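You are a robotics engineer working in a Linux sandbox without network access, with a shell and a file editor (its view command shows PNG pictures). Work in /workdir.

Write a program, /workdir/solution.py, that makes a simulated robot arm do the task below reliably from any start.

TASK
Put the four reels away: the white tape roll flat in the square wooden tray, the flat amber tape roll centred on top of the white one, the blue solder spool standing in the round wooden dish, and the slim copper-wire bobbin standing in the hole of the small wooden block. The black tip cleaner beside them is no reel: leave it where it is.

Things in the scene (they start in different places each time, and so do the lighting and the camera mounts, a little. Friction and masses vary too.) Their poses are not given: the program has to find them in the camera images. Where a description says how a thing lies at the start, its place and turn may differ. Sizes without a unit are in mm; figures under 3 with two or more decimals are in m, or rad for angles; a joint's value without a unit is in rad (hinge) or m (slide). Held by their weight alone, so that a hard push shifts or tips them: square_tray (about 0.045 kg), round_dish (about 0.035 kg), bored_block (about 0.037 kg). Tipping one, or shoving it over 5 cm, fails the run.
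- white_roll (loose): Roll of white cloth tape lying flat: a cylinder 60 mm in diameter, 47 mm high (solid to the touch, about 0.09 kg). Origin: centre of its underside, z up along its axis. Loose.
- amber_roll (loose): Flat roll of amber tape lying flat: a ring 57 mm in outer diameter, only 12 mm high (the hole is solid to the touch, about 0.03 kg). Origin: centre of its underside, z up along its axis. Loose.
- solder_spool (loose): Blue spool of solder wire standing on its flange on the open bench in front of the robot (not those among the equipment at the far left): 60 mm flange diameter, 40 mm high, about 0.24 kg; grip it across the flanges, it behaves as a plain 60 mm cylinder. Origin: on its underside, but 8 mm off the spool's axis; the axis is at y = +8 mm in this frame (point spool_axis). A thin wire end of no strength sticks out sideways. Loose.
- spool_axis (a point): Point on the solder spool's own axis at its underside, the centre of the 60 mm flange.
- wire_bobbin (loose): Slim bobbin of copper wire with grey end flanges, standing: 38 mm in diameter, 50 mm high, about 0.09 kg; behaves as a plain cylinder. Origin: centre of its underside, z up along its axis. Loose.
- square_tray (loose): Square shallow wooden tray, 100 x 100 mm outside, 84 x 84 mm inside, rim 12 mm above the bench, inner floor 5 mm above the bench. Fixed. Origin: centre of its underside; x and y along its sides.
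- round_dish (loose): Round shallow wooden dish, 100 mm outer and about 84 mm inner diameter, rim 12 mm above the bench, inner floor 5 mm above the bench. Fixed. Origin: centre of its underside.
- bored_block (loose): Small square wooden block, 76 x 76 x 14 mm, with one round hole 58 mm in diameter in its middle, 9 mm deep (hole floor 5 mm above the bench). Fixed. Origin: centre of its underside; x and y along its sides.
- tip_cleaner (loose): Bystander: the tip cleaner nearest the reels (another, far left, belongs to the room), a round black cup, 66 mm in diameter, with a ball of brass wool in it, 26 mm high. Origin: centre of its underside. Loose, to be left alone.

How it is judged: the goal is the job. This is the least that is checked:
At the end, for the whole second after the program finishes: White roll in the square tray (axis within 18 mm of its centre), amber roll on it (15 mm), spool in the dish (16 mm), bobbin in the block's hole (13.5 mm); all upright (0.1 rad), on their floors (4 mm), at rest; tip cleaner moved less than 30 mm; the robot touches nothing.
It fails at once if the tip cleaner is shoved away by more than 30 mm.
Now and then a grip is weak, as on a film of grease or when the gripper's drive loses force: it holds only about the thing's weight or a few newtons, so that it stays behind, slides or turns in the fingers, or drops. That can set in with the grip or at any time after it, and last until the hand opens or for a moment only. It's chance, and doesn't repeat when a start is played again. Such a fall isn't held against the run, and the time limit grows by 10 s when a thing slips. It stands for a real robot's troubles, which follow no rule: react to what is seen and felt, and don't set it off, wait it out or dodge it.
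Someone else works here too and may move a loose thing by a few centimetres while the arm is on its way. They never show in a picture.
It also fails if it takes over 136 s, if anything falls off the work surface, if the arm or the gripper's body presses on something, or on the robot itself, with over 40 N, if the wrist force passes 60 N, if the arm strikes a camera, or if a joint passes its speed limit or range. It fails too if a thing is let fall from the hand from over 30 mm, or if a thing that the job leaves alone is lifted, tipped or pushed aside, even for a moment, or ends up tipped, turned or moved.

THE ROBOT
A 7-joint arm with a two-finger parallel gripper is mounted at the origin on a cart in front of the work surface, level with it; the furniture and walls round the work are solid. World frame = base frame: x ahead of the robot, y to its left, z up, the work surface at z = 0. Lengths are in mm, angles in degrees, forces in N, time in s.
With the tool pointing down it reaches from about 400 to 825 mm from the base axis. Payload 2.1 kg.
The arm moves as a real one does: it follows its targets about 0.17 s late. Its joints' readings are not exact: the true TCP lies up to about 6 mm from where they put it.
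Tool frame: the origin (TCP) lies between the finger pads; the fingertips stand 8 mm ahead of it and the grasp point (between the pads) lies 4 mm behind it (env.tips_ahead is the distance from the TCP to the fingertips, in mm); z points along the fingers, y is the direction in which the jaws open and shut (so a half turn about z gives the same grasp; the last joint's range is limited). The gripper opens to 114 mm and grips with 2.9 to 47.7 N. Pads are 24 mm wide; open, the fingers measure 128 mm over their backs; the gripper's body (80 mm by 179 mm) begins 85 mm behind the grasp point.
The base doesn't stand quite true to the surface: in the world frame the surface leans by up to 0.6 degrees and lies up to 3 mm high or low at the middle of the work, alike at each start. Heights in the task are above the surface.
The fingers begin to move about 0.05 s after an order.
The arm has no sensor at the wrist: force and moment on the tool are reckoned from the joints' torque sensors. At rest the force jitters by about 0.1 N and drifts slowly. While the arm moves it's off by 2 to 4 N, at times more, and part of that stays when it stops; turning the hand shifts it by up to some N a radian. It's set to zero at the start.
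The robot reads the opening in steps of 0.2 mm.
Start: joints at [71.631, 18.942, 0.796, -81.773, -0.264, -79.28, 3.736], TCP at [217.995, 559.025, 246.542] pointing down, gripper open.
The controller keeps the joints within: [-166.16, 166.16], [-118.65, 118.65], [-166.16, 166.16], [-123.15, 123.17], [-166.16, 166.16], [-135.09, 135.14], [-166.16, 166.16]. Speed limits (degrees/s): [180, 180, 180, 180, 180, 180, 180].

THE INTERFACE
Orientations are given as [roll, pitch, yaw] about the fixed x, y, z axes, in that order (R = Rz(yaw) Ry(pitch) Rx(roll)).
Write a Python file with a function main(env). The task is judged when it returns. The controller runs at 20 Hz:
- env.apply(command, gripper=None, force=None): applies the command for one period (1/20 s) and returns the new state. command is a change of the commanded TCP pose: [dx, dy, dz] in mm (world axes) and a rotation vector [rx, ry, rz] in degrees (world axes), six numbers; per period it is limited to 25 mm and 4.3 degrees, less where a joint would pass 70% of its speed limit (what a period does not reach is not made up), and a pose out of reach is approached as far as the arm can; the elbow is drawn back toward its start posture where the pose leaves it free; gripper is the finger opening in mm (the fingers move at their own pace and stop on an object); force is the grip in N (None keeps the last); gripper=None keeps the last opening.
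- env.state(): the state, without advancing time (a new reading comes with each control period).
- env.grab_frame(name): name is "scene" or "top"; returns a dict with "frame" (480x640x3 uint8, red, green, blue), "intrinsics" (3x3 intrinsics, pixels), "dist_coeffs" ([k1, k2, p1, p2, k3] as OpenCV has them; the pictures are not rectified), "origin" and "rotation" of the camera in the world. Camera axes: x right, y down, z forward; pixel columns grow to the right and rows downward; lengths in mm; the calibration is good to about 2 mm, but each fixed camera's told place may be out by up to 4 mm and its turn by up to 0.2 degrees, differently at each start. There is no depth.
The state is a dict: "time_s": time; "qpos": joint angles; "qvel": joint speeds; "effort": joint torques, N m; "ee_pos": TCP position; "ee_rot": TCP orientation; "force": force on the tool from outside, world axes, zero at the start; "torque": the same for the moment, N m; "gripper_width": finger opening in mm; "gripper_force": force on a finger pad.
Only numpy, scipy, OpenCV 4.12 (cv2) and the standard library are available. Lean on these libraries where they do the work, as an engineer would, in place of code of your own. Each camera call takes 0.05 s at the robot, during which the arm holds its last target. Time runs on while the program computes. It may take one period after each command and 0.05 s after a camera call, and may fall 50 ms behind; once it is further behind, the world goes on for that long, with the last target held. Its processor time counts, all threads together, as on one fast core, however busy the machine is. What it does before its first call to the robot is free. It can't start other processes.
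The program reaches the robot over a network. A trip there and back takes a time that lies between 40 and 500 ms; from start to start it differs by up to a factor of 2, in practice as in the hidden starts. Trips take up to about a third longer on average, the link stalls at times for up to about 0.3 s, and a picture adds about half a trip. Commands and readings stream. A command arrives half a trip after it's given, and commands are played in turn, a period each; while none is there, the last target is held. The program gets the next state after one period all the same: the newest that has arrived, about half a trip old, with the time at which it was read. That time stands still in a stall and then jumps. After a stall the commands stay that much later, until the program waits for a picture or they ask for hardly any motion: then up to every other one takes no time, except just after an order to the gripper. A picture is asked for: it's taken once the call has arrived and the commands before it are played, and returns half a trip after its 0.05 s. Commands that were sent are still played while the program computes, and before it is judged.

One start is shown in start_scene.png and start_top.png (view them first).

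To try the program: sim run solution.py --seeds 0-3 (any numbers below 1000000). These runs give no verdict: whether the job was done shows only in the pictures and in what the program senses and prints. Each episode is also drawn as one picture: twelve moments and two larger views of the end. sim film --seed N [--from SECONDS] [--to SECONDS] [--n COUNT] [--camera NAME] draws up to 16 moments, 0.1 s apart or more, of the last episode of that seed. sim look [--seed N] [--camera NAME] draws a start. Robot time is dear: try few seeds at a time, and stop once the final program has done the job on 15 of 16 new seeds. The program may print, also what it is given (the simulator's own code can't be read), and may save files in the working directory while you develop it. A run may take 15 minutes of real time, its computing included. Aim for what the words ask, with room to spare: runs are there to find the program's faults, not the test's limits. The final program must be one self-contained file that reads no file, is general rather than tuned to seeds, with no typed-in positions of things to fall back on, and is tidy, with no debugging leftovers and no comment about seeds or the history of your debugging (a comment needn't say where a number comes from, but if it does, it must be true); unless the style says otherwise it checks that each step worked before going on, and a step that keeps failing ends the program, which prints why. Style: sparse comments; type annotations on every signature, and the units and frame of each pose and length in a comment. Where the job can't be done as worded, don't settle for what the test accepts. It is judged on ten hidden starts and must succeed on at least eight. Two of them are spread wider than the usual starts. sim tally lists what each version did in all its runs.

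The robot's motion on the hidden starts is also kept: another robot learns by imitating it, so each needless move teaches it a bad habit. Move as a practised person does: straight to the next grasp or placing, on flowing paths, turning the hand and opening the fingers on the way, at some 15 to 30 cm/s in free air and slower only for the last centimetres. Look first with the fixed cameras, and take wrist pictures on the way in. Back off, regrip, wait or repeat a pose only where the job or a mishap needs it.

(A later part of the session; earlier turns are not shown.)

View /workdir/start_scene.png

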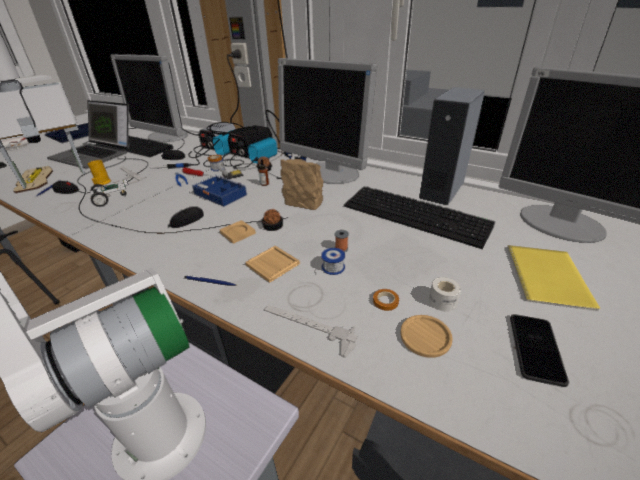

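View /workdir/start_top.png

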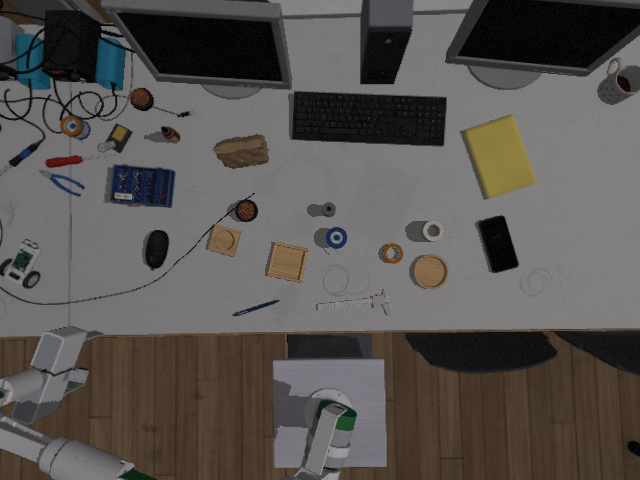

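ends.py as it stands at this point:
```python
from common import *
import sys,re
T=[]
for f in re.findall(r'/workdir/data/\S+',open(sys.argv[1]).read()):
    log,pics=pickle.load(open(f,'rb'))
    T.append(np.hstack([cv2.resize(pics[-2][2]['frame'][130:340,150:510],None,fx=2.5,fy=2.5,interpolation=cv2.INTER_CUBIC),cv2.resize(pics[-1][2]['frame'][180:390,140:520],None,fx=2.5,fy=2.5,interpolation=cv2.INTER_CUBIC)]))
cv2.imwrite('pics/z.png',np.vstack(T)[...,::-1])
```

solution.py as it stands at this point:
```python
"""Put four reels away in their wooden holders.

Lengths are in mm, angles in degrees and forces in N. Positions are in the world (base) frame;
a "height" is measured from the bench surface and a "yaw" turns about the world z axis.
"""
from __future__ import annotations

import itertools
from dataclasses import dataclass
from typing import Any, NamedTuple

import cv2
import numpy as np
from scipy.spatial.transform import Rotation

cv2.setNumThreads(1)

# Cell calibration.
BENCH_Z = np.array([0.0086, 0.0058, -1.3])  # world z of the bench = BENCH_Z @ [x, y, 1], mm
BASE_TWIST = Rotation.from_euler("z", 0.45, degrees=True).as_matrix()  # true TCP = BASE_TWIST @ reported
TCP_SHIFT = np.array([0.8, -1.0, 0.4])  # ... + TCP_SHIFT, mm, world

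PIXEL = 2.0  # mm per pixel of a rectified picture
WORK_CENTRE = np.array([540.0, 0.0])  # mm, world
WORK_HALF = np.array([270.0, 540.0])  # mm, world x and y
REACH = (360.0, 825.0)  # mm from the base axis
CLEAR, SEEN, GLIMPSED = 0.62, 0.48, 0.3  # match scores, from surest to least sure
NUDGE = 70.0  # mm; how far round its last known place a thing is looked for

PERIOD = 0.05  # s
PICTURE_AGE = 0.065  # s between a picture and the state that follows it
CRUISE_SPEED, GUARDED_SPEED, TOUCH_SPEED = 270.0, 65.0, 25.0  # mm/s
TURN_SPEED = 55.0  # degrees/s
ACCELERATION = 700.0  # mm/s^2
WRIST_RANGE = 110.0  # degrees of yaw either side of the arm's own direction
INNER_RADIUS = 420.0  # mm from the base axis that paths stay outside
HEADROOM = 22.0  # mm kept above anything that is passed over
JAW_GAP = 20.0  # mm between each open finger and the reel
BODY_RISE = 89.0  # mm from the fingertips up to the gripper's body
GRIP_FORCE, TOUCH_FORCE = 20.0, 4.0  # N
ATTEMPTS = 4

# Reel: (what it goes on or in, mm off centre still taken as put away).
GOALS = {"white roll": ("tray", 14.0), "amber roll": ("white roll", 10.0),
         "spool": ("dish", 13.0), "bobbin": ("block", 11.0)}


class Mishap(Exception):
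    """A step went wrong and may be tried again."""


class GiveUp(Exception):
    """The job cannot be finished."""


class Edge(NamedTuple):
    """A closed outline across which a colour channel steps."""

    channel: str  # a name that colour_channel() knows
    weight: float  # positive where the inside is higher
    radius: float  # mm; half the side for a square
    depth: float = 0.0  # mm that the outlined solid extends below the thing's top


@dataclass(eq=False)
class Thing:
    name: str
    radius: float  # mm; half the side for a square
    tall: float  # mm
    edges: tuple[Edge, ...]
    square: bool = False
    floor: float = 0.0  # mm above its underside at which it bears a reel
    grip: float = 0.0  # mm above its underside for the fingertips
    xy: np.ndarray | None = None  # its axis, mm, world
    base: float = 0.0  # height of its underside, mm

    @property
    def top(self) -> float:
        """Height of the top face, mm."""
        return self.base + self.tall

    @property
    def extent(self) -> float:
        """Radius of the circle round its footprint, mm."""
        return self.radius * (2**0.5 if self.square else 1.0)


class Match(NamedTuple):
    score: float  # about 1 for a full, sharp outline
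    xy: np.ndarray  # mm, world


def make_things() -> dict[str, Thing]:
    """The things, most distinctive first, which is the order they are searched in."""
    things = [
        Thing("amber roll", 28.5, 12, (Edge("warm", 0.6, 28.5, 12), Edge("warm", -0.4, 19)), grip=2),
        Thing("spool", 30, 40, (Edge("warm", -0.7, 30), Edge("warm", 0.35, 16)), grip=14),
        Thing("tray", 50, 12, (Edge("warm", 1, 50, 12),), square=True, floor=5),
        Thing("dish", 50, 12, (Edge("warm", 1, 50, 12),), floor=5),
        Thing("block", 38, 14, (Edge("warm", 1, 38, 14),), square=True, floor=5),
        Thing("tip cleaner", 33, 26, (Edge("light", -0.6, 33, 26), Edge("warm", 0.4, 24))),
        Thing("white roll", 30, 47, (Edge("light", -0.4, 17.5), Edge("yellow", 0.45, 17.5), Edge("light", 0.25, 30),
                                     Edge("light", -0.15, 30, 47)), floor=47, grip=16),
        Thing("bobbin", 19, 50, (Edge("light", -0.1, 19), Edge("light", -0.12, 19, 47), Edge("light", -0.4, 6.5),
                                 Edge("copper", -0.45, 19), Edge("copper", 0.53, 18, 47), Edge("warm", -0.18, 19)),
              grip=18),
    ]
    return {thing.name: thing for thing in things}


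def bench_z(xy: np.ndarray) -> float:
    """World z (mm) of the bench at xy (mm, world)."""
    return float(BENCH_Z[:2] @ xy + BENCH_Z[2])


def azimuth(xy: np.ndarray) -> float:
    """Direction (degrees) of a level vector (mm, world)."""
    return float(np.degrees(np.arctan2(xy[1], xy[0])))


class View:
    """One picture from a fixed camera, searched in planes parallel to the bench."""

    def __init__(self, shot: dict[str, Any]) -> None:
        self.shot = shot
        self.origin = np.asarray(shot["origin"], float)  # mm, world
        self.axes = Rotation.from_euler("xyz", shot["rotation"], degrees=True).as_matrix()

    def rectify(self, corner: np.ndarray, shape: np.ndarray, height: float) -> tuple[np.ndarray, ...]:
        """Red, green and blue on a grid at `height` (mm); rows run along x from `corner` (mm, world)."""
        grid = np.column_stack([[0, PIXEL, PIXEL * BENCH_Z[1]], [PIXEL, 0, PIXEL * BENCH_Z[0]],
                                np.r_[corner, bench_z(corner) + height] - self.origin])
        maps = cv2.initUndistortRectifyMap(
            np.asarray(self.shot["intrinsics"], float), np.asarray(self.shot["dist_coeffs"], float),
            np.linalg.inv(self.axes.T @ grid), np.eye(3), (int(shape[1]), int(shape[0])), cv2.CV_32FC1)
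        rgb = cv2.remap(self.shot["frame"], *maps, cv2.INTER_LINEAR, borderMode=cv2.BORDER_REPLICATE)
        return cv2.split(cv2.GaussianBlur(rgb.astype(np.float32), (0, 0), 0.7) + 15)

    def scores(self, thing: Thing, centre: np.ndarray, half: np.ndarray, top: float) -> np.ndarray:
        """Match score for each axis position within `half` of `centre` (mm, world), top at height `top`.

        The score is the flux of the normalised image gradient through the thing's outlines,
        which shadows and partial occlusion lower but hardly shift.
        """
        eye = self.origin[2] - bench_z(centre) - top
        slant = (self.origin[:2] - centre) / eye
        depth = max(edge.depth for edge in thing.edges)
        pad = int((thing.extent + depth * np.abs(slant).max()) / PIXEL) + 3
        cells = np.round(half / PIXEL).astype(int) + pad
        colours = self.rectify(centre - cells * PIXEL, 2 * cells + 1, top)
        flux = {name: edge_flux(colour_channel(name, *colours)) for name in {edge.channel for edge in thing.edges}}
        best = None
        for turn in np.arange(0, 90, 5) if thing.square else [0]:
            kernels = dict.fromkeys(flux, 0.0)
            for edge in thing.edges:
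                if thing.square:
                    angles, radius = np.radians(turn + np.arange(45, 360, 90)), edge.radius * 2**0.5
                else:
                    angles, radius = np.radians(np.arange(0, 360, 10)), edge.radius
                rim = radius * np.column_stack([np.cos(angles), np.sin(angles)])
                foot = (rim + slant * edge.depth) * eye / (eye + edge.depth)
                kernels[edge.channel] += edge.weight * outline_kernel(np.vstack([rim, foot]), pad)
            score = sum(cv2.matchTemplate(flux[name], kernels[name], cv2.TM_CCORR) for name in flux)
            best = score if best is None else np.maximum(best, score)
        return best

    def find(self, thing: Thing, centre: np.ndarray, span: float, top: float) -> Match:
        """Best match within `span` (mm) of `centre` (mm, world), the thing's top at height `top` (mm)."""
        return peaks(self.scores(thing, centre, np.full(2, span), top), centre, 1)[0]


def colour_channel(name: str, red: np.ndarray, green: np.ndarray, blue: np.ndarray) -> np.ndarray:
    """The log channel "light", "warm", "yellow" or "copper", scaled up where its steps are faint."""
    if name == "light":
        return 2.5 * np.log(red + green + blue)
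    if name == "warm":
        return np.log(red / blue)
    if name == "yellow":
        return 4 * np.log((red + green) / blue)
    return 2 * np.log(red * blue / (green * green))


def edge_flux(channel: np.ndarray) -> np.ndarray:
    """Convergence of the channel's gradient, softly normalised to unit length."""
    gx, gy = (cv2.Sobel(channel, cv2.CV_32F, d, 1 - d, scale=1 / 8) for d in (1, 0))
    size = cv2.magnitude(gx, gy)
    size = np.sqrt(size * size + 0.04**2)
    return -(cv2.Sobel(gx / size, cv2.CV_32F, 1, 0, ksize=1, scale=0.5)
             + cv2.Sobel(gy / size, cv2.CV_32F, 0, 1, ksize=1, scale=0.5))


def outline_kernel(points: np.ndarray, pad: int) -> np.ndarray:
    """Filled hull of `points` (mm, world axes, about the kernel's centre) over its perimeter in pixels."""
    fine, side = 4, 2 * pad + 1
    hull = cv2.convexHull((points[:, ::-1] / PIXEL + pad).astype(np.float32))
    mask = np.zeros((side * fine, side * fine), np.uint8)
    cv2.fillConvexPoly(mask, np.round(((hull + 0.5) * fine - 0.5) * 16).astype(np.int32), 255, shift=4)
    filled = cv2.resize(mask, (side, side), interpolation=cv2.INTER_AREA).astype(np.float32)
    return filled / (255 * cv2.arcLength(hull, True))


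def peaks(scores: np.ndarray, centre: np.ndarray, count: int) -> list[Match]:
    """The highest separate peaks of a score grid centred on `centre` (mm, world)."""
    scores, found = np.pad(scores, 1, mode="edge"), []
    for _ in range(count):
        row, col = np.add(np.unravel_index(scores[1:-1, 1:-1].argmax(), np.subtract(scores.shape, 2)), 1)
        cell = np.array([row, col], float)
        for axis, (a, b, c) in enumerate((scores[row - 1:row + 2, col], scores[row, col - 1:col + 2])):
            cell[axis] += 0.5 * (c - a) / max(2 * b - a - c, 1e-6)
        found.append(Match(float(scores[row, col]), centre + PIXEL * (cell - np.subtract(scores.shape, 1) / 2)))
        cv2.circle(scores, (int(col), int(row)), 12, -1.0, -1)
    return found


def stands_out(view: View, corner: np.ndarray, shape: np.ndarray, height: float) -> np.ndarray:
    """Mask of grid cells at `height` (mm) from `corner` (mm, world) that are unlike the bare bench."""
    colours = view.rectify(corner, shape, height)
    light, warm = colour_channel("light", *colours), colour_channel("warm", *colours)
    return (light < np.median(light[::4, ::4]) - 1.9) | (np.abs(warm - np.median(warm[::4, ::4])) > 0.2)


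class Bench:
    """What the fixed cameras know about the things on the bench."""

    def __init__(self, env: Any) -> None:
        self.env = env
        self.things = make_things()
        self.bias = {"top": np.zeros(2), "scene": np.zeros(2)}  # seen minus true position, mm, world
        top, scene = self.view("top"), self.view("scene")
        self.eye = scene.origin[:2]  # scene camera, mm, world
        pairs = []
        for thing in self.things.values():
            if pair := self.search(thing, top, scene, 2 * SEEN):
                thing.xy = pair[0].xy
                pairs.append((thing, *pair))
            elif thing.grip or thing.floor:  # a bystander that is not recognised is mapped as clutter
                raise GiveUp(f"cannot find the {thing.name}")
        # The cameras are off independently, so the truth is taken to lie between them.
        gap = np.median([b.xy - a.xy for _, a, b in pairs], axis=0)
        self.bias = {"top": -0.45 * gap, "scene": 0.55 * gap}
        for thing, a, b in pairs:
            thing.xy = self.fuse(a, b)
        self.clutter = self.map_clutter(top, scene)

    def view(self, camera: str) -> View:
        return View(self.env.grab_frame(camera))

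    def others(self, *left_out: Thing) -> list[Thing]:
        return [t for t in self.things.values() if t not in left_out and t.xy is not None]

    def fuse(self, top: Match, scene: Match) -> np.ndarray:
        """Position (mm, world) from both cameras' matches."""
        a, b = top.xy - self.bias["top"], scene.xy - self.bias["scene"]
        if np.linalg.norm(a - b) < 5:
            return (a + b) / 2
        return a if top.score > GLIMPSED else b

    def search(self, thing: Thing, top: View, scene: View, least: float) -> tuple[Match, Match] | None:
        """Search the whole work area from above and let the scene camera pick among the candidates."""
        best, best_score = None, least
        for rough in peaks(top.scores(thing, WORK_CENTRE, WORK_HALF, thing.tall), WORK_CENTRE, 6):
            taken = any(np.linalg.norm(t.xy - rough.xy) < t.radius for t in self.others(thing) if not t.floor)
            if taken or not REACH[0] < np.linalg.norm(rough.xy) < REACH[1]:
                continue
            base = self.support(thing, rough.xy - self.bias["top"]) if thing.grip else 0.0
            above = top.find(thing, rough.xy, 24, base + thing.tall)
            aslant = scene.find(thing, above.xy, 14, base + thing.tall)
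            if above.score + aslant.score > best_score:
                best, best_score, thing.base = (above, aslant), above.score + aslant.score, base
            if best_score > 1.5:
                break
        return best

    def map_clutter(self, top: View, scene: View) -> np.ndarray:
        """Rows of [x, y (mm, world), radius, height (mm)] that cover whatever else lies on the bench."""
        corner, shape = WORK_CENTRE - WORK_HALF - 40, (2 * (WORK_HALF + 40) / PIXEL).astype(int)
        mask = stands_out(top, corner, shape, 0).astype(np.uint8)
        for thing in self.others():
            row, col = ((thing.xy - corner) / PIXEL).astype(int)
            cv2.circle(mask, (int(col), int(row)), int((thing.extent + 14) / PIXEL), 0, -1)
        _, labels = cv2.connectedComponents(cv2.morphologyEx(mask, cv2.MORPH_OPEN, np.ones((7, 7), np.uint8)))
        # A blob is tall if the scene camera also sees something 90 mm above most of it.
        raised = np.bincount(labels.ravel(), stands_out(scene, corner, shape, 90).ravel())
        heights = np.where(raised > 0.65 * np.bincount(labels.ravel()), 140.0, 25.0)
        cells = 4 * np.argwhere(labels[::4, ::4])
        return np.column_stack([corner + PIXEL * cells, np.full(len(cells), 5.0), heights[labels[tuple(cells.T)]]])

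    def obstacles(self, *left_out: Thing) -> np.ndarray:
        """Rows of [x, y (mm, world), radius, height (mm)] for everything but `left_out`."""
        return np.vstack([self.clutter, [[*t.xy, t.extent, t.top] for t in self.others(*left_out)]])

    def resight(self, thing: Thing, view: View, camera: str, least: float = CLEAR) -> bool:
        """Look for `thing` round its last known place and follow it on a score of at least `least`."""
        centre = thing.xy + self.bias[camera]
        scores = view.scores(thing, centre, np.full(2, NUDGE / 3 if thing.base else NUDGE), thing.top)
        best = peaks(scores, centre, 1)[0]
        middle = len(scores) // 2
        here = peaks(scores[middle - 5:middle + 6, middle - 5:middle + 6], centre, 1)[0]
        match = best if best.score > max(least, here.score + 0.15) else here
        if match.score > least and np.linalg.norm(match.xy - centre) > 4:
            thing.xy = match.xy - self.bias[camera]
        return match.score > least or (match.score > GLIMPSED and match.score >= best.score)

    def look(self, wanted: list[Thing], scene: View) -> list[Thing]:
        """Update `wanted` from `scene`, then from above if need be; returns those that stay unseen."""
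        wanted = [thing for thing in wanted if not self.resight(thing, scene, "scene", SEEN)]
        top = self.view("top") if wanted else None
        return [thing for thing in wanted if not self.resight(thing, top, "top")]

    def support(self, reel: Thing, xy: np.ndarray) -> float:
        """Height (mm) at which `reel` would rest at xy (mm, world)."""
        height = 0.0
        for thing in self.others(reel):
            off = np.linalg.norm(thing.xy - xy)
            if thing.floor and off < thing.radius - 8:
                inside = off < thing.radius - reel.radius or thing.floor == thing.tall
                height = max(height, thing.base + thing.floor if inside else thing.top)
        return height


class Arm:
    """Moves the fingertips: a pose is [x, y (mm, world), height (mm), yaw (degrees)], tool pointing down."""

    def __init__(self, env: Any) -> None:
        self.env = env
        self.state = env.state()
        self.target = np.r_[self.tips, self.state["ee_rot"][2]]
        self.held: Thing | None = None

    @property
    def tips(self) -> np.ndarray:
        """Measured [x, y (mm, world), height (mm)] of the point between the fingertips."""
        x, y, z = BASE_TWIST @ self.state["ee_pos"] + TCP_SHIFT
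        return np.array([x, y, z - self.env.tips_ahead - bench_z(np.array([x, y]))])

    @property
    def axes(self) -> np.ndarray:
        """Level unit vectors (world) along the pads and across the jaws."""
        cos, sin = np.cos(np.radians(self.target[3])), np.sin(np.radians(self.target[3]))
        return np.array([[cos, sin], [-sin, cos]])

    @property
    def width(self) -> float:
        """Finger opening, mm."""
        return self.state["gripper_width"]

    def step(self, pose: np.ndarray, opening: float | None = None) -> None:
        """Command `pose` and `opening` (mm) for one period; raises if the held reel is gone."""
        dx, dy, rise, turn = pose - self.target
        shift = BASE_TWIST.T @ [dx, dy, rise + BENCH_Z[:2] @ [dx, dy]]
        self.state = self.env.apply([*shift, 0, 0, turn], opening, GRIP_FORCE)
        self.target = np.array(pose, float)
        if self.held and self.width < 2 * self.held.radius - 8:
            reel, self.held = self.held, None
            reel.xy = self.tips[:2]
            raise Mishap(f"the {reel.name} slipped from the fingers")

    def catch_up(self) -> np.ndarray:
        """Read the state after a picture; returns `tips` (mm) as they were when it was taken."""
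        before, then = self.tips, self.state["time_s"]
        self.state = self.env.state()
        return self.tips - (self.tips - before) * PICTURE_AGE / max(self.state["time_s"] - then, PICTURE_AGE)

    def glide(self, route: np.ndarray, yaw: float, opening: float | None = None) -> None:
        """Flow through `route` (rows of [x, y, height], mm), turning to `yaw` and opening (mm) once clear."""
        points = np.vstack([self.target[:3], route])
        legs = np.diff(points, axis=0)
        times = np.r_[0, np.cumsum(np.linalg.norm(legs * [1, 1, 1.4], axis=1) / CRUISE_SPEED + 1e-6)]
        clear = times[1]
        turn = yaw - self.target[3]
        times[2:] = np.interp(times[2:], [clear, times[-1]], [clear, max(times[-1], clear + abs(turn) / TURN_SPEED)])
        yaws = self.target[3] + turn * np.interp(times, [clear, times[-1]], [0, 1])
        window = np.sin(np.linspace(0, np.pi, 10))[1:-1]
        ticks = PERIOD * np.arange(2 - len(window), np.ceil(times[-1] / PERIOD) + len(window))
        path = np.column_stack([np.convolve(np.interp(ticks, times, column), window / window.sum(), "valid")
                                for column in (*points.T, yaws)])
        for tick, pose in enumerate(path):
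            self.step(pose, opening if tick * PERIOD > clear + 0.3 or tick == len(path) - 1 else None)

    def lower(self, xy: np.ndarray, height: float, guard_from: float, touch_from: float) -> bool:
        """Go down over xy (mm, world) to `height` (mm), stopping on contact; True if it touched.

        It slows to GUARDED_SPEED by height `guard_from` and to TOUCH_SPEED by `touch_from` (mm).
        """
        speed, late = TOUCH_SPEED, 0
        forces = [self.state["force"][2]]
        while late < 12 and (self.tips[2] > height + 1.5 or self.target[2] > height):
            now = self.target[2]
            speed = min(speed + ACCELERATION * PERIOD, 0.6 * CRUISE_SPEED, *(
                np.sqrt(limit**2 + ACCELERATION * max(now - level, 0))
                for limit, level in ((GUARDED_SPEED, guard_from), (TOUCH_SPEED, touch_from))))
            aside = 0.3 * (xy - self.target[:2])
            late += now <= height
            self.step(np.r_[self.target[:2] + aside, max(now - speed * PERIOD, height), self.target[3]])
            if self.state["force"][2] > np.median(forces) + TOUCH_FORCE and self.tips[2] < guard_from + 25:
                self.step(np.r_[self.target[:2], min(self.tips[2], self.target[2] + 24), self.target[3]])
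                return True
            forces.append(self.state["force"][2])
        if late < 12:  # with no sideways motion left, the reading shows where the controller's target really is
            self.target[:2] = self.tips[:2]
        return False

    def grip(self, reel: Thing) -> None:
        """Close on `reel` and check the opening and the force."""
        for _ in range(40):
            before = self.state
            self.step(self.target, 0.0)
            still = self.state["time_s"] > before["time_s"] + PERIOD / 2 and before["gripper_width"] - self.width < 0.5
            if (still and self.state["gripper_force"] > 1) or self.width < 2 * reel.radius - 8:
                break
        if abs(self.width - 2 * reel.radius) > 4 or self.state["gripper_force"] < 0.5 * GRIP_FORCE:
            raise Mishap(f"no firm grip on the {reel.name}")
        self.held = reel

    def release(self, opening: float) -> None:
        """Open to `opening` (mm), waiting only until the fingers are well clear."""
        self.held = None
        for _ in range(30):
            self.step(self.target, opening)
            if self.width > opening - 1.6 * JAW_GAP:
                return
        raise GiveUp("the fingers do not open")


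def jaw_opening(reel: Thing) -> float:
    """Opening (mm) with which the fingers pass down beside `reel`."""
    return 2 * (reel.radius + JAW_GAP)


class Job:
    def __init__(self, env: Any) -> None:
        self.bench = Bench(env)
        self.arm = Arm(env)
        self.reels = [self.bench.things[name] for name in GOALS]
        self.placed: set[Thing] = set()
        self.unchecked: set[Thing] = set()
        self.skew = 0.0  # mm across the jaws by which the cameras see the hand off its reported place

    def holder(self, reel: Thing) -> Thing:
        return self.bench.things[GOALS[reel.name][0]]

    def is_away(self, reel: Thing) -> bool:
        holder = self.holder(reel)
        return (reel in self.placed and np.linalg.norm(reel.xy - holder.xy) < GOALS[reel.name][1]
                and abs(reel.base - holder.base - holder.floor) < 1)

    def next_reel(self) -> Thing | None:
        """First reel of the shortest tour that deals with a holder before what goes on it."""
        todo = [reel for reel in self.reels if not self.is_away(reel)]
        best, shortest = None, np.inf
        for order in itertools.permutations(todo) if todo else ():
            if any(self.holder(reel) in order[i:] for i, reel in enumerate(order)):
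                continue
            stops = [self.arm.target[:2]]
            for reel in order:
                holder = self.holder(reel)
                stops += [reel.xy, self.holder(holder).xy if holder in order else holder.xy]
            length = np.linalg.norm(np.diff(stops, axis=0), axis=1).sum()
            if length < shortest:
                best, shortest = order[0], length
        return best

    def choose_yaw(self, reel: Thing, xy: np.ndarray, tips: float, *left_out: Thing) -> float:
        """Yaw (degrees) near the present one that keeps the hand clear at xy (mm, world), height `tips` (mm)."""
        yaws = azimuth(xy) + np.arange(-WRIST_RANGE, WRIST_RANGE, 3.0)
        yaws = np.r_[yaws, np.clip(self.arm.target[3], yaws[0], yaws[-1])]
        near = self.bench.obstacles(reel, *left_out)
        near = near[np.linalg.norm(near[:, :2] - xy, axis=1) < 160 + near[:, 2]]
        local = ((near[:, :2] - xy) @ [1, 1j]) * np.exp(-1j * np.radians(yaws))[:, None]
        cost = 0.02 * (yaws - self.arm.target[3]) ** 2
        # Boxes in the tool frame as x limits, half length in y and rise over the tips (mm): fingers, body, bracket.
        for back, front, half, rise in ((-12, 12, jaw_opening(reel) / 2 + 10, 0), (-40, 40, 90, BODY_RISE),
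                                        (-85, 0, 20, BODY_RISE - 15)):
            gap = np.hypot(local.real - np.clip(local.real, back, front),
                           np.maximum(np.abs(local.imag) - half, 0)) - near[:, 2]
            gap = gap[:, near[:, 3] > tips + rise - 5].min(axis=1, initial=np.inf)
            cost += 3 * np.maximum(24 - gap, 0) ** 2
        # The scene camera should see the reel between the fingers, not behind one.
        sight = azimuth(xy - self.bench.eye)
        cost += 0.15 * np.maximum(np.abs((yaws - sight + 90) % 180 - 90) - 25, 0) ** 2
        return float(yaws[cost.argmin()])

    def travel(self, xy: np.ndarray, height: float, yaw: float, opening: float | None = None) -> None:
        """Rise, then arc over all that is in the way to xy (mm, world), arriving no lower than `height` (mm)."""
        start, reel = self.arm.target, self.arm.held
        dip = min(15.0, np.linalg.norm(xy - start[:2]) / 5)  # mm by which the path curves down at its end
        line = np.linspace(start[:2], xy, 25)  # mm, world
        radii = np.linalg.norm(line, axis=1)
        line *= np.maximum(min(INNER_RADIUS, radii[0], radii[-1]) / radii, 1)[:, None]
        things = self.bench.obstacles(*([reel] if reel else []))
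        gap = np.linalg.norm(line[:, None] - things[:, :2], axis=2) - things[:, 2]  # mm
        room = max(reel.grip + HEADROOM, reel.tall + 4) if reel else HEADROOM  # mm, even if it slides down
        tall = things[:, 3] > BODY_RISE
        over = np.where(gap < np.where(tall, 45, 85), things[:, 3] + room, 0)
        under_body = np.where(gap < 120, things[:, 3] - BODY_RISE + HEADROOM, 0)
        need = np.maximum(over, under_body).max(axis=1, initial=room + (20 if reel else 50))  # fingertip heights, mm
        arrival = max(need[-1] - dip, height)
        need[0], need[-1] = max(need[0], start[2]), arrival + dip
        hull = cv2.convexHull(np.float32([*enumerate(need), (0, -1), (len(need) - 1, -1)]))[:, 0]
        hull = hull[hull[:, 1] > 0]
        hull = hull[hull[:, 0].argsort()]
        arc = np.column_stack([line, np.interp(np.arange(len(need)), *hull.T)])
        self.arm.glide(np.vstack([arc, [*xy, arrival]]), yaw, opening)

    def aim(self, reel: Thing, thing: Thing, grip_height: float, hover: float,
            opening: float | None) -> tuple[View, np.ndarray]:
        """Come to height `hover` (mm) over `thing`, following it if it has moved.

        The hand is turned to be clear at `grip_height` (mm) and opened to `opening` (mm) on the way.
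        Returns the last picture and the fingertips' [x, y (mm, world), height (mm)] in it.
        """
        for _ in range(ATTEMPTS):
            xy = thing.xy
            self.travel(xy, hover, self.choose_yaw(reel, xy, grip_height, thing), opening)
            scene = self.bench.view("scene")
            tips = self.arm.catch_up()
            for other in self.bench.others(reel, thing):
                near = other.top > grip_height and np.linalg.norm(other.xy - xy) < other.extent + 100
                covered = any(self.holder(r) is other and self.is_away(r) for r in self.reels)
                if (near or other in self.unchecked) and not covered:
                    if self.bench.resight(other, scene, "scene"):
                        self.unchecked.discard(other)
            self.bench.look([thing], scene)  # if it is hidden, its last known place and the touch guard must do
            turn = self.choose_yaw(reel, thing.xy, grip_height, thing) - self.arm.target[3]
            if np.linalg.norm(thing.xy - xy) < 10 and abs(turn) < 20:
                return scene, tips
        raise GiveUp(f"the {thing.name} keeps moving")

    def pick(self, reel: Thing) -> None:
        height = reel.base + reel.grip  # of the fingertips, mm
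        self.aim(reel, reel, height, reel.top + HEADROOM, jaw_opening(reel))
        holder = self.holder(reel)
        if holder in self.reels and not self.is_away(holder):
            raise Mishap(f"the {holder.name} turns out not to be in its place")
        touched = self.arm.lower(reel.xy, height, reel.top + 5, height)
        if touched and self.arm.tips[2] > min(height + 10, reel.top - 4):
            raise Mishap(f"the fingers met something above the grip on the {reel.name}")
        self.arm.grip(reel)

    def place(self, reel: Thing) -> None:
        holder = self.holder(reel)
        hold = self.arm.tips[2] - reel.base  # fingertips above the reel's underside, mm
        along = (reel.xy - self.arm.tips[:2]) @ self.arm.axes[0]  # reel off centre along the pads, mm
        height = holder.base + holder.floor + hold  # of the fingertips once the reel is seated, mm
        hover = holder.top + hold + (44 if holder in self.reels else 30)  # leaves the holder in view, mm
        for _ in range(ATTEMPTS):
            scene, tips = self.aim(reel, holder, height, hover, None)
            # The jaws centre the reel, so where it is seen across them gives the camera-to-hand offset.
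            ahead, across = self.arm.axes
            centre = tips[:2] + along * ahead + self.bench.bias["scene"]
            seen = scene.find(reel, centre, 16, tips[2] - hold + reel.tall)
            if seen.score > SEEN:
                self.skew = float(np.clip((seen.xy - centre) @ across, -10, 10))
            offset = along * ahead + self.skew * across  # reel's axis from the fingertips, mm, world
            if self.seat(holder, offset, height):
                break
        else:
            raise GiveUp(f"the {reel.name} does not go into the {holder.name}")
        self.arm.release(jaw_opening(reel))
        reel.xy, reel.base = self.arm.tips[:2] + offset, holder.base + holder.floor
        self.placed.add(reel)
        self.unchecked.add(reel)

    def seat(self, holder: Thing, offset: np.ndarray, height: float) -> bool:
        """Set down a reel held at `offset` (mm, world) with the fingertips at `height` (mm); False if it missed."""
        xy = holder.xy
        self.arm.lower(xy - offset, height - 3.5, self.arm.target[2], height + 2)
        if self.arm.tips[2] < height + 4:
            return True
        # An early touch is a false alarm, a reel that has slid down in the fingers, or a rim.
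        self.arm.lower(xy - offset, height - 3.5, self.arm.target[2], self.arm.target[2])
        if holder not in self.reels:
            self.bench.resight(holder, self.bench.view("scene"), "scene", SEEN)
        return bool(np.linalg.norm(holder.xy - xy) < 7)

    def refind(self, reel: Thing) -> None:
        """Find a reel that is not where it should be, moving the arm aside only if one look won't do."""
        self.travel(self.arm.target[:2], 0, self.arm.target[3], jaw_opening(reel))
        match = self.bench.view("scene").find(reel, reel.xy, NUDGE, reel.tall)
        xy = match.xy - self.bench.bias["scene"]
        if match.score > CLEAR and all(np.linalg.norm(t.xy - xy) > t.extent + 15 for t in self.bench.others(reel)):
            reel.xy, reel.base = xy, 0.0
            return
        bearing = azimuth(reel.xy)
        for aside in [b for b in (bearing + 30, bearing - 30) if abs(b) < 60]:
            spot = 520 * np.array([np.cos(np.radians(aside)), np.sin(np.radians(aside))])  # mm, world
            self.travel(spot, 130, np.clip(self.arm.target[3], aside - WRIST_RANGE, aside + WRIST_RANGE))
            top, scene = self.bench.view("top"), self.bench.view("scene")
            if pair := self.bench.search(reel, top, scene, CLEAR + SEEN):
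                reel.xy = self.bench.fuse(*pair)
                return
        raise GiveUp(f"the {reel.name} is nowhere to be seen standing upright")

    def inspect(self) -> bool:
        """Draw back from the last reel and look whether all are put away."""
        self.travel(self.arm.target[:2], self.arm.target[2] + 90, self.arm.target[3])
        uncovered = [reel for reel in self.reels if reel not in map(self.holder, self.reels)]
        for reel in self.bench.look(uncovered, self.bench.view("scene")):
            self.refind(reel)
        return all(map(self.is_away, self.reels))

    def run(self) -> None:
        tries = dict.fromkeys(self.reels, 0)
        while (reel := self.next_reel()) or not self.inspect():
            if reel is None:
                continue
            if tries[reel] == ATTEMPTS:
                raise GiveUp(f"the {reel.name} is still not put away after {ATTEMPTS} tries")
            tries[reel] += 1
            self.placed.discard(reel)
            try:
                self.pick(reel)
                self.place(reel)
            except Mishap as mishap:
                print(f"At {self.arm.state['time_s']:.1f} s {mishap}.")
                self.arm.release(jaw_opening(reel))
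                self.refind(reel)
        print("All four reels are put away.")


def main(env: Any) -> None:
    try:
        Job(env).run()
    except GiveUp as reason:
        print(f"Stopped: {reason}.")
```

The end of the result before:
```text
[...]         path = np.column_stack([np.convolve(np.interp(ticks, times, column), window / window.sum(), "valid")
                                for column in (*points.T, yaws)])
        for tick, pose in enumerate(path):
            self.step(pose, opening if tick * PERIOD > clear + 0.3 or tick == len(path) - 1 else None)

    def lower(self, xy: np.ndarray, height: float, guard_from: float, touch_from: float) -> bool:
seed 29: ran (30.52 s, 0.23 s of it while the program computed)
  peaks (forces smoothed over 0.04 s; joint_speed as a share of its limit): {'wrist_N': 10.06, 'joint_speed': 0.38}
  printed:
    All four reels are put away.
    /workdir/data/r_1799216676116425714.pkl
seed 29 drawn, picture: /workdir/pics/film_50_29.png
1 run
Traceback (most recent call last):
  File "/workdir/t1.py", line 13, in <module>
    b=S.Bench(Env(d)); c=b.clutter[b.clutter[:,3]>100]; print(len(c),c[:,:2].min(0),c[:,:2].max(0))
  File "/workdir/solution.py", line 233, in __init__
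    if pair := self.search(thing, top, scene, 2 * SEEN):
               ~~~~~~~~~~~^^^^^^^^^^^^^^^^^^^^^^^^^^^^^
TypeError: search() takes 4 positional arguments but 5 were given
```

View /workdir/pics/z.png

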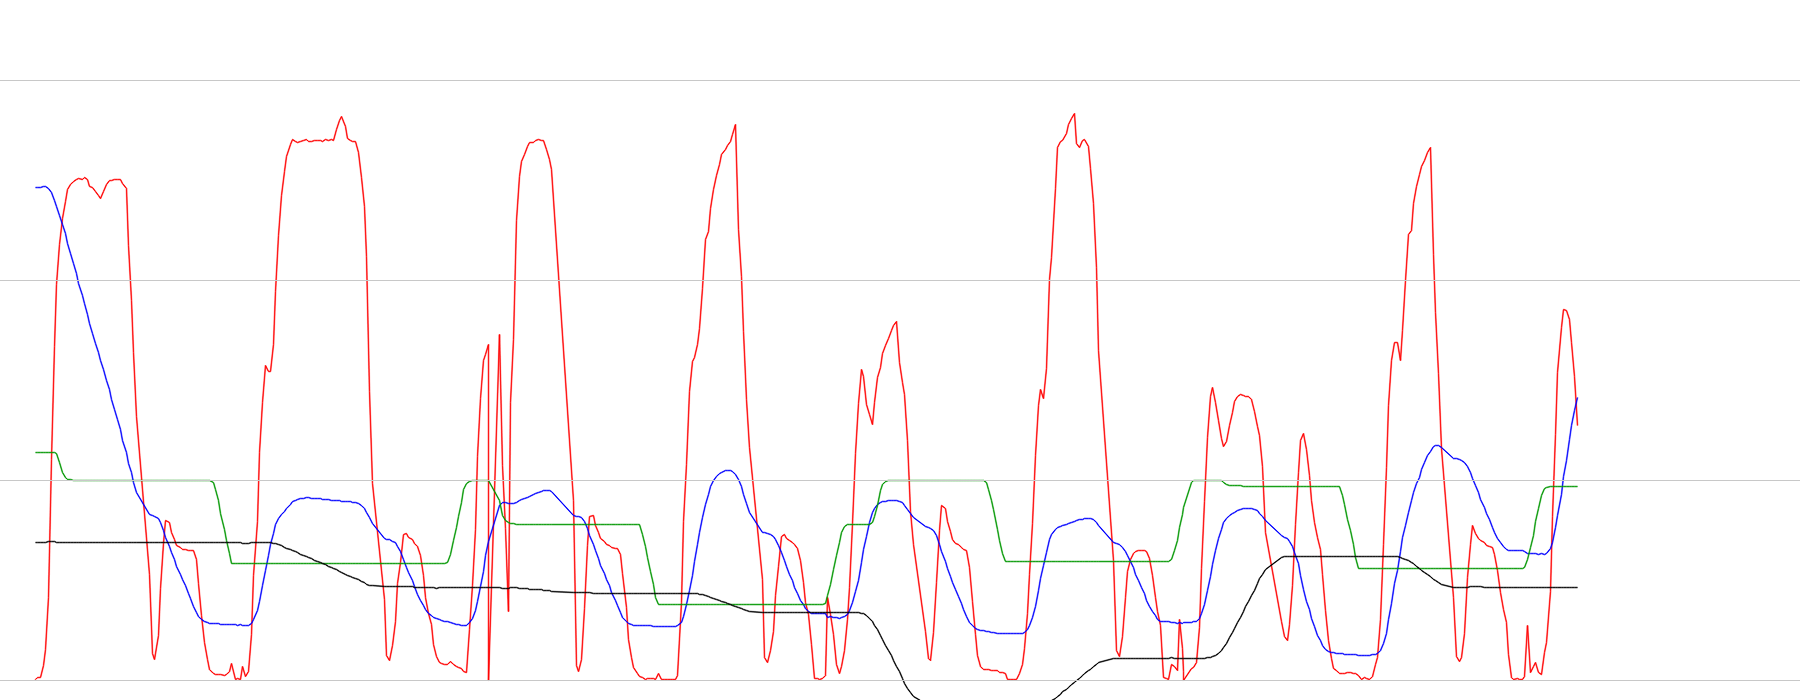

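```bash
cd /workdir; python3 - <<'E'
s=open('solution.py').read()
def rep(a,b):
    global s
    assert s.count(a)==1,a
    s=s.replace(a,b)
rep('''        ticks = PERIOD * np.arange(2 - len(window), np.ceil(times[-1] / PERIOD) + len(window))
''','''        # The last few millimetres are left to the move that follows, so the hand keeps going between the two.
        ticks = PERIOD * np.arange(2 - len(window), np.ceil(times[-1] / PERIOD) + len(window) - 3)
''')
rep("speed, late = TOUCH_SPEED, 0","speed, late = GUARDED_SPEED, 0")
rep("        centre = thing.xy + self.bias[camera]\n","        centre = thing.xy + self.bias[camera]  # mm, world\n")
open('solution.py','w').write(s)
E
sim run solution.py --seeds 100-107 | tee fin1.log
cat > fin.py <<'E'
import cv2,sys,re,numpy as np
T=[]
for s,f in re.findall(r'seed (\d+) drawn, picture: (\S+)',open(sys.argv[1]).read()):
    I=cv2.imread(f)[675:];a=np.hstack([I[130:320,140:480],I[160:350,600+130:600+490]]);a=cv2.resize(a,None,fx=1.4,fy=1.4,interpolation=cv2.INTER_CUBIC);cv2.putText(a,s,(5,20),0,.7,(0,0,255),2);T.append(a)
cv2.imwrite('pics/z.png',np.vstack([np.hstack(T[i:i+2]) for i in range(0,len(T),2)]))
E
python3 fin.py fin1.log
```

View /workdir/pics/z.png

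```text
seed 100: ran (29.1 s, 0.2 s of it while the program computed)
  peaks (forces smoothed over 0.04 s; joint_speed as a share of its limit): {'wrist_N': 14.63, 'joint_speed': 0.21}
  printed:
    All four reels are put away.
seed 101: ran (30.66 s, 0.18 s of it while the program computed)
  peaks (forces smoothed over 0.04 s; joint_speed as a share of its limit): {'wrist_N': 16.83, 'joint_speed': 0.2}
  printed:
    All four reels are put away.
seed 102: ran (31.11 s, 0.21 s of it while the program computed)
  peaks (forces smoothed over 0.04 s; joint_speed as a share of its limit): {'wrist_N': 25.32, 'joint_speed': 0.37}; upsets: ['white_roll was moved 26 mm at 5.7 s']
  printed:
    All four reels are put away.
seed 103: ran (28.38 s, 0.21 s of it while the program computed)
  peaks (forces smoothed over 0.04 s; joint_speed as a share of its limit): {'wrist_N': 11.57, 'joint_speed': 0.31}; upsets: ['white_roll was moved 18 mm at 2.5 s']
  printed:
    All four reels are put away.
seed 104: ran (28.59 s, 0.18 s of it while the program computed)
  peaks (forces smoothed over 0.04 s; joint_speed as a share of its limit): {'wrist_N': 16.45, 'joint_speed': 0.24}
  printed:
    All four reels are put away.
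seed 105: ran (29.45 s, 0.17 s of it while the program computed)
  peaks (forces smoothed over 0.04 s; joint_speed as a share of its limit): {'wrist_N': 23.49, 'joint_speed': 0.3}; upsets: ['white_roll was moved 29 mm at 2.2 s']
  printed:
    All four reels are put away.
seed 106: ran (28.95 s, 0.17 s of it while the program computed)
  peaks (forces smoothed over 0.04 s; joint_speed as a share of its limit): {'wrist_N': 11.5, 'joint_speed': 0.23}
  printed:
    All four reels are put away.
seed 107: ran (27.88 s, 0.17 s of it while the program computed)
  peaks (forces smoothed over 0.04 s; joint_speed as a share of its limit): {'wrist_N': 12.12, 'joint_speed': 0.19}
  printed:
    All four reels are put away.
seed 100 drawn, picture: /workdir/pics/film_58_100.png
seed 101 drawn, picture: /workdir/pics/film_58_101.png
seed 102 drawn, picture: /workdir/pics/film_58_102.png
seed 103 drawn, picture: /workdir/pics/film_58_103.png
seed 104 drawn, picture: /workdir/pics/film_58_104.png
seed 105 drawn, picture: /workdir/pics/film_58_105.png
seed 106 drawn, picture: /workdir/pics/film_58_106.png
seed 107 drawn, picture: /workdir/pics/film_58_107.png
8 run
```

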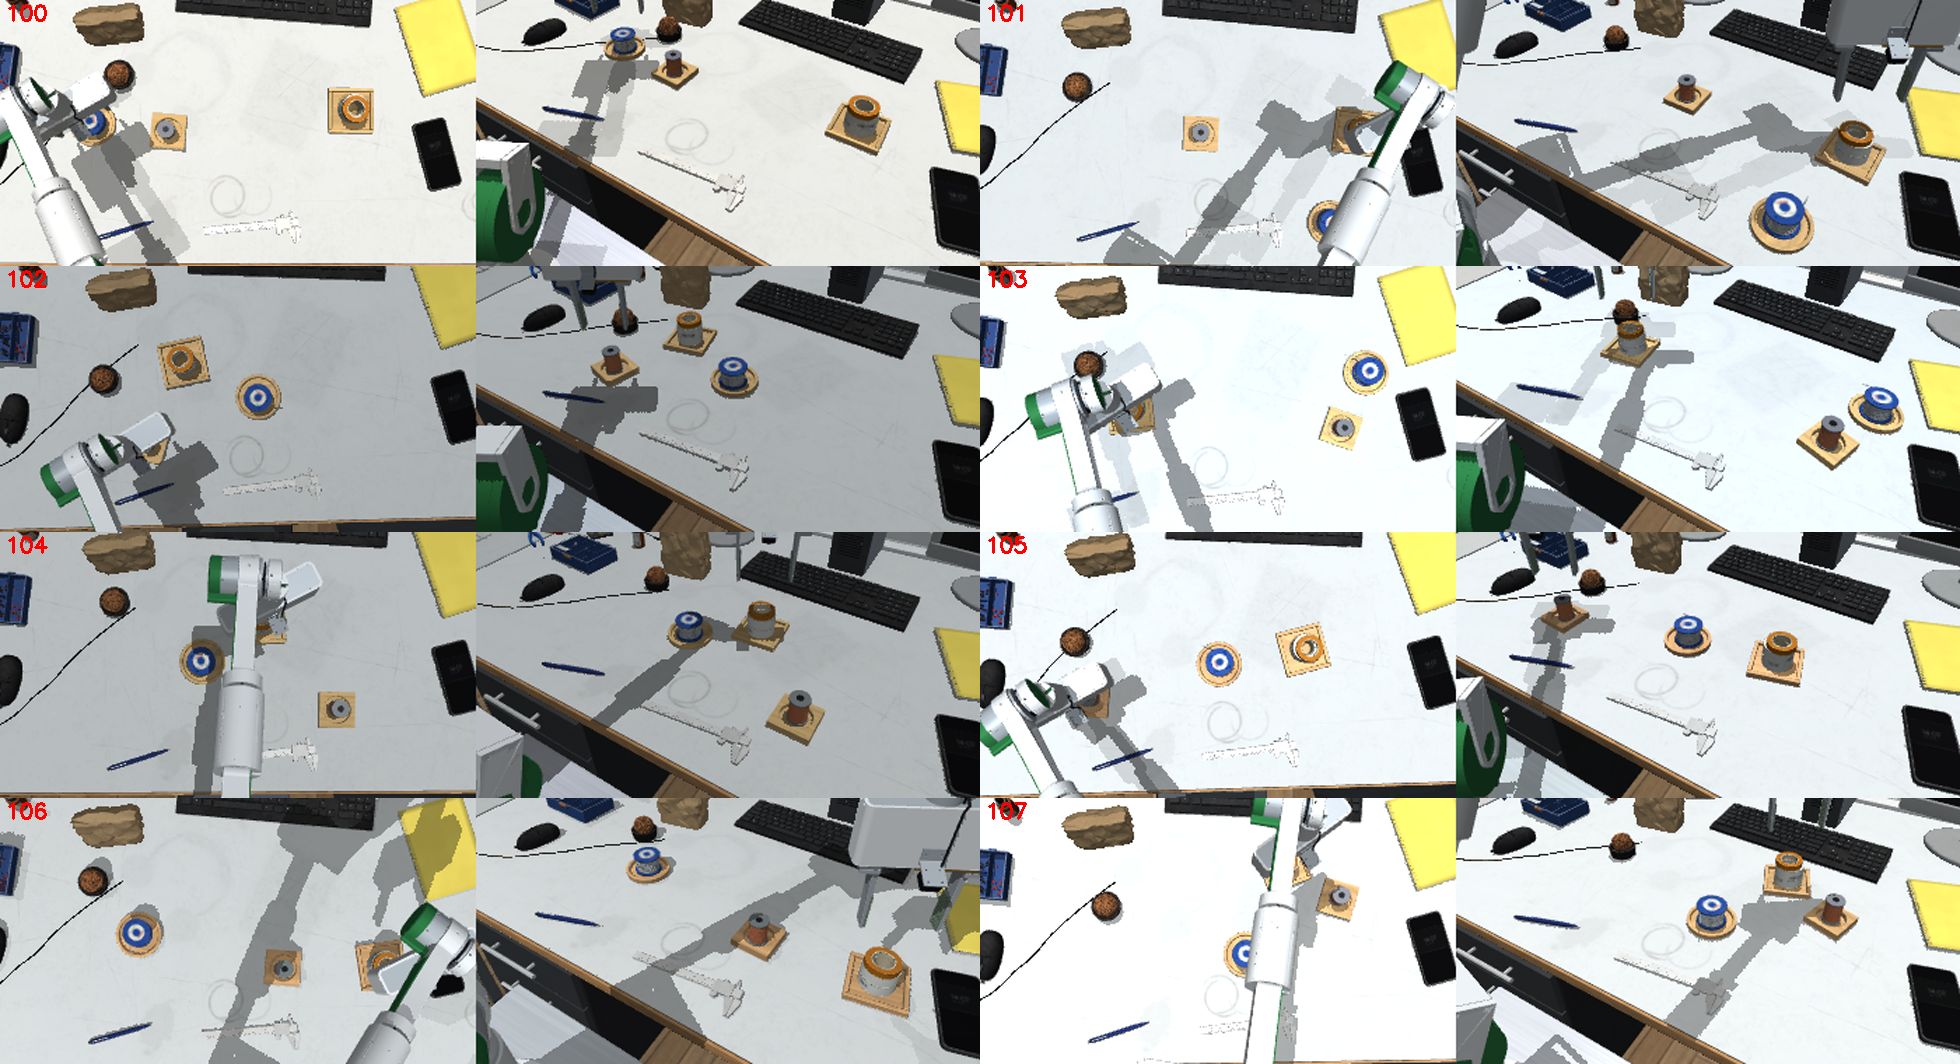

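```bash
cd /workdir; sim run solution.py --seeds 108-115 | tee fin2.log | grep -v drawn; python3 fin.py fin2.log; sim tally | tail -4
```

View /workdir/pics/z.png

```text
seed 108: ran (32.54 s, 0.13 s of it while the program computed)
  peaks (forces smoothed over 0.04 s; joint_speed as a share of its limit): {'wrist_N': 23.22, 'joint_speed': 0.21}; upsets: ['white_roll was moved 27 mm at 2.8 s']
  printed:
    All four reels are put away.
seed 109: ran (28.87 s, 0.17 s of it while the program computed)
  peaks (forces smoothed over 0.04 s; joint_speed as a share of its limit): {'wrist_N': 19.82, 'joint_speed': 0.25}
  printed:
    All four reels are put away.
seed 110: ran (26.21 s, 0.18 s of it while the program computed)
  peaks (forces smoothed over 0.04 s; joint_speed as a share of its limit): {'wrist_N': 12.42, 'joint_speed': 0.22}
  printed:
    All four reels are put away.
seed 111: ran (31.94 s, 0.21 s of it while the program computed)
  peaks (forces smoothed over 0.04 s; joint_speed as a share of its limit): {'wrist_N': 20.09, 'joint_speed': 0.22}
  printed:
    All four reels are put away.
seed 112: ran (32.65 s, 0.17 s of it while the program computed)
  peaks (forces smoothed over 0.04 s; joint_speed as a share of its limit): {'wrist_N': 12.19, 'joint_speed': 0.23}
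  printed:
    All four reels are put away.
seed 113: ran (32.3 s, 0.17 s of it while the program computed)
  peaks (forces smoothed over 0.04 s; joint_speed as a share of its limit): {'wrist_N': 9.77, 'joint_speed': 0.21}
  printed:
    At 18.4 s the amber roll slipped from the fingers.
    All four reels are put away.
seed 114: ran (36.02 s, 0.17 s of it while the program computed)
  peaks (forces smoothed over 0.04 s; joint_speed as a share of its limit): {'wrist_N': 11.96, 'joint_speed': 0.2}
  printed:
    All four reels are put away.
seed 115: ran (27.62 s, 0.12 s of it while the program computed)
  peaks (forces smoothed over 0.04 s; joint_speed as a share of its limit): {'wrist_N': 11.59, 'joint_speed': 0.19}
  printed:
    All four reels are put away.
8 run
version 8, fault.py: 4 runs, on seeds 20-23; peak wrist force 17 N, highest fall 43 mm, largest shift of a thing to be left alone 0 mm
version 9, fault2.py: 3 runs, on seeds 24-26; peak wrist force 26 N, highest fall 1 mm, largest shift of a thing to be left alone 0 mm
version 10, fault3.py: 2 runs, on seeds 27-28; peak wrist force 33 N, highest fall 21 mm, largest shift of a thing to be left alone 0 mm
version 11, solution.py as it stands: 16 runs, on seeds 100-115; peak wrist force 25 N, highest fall 0 mm, largest shift of a thing to be left alone 0 mm
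```

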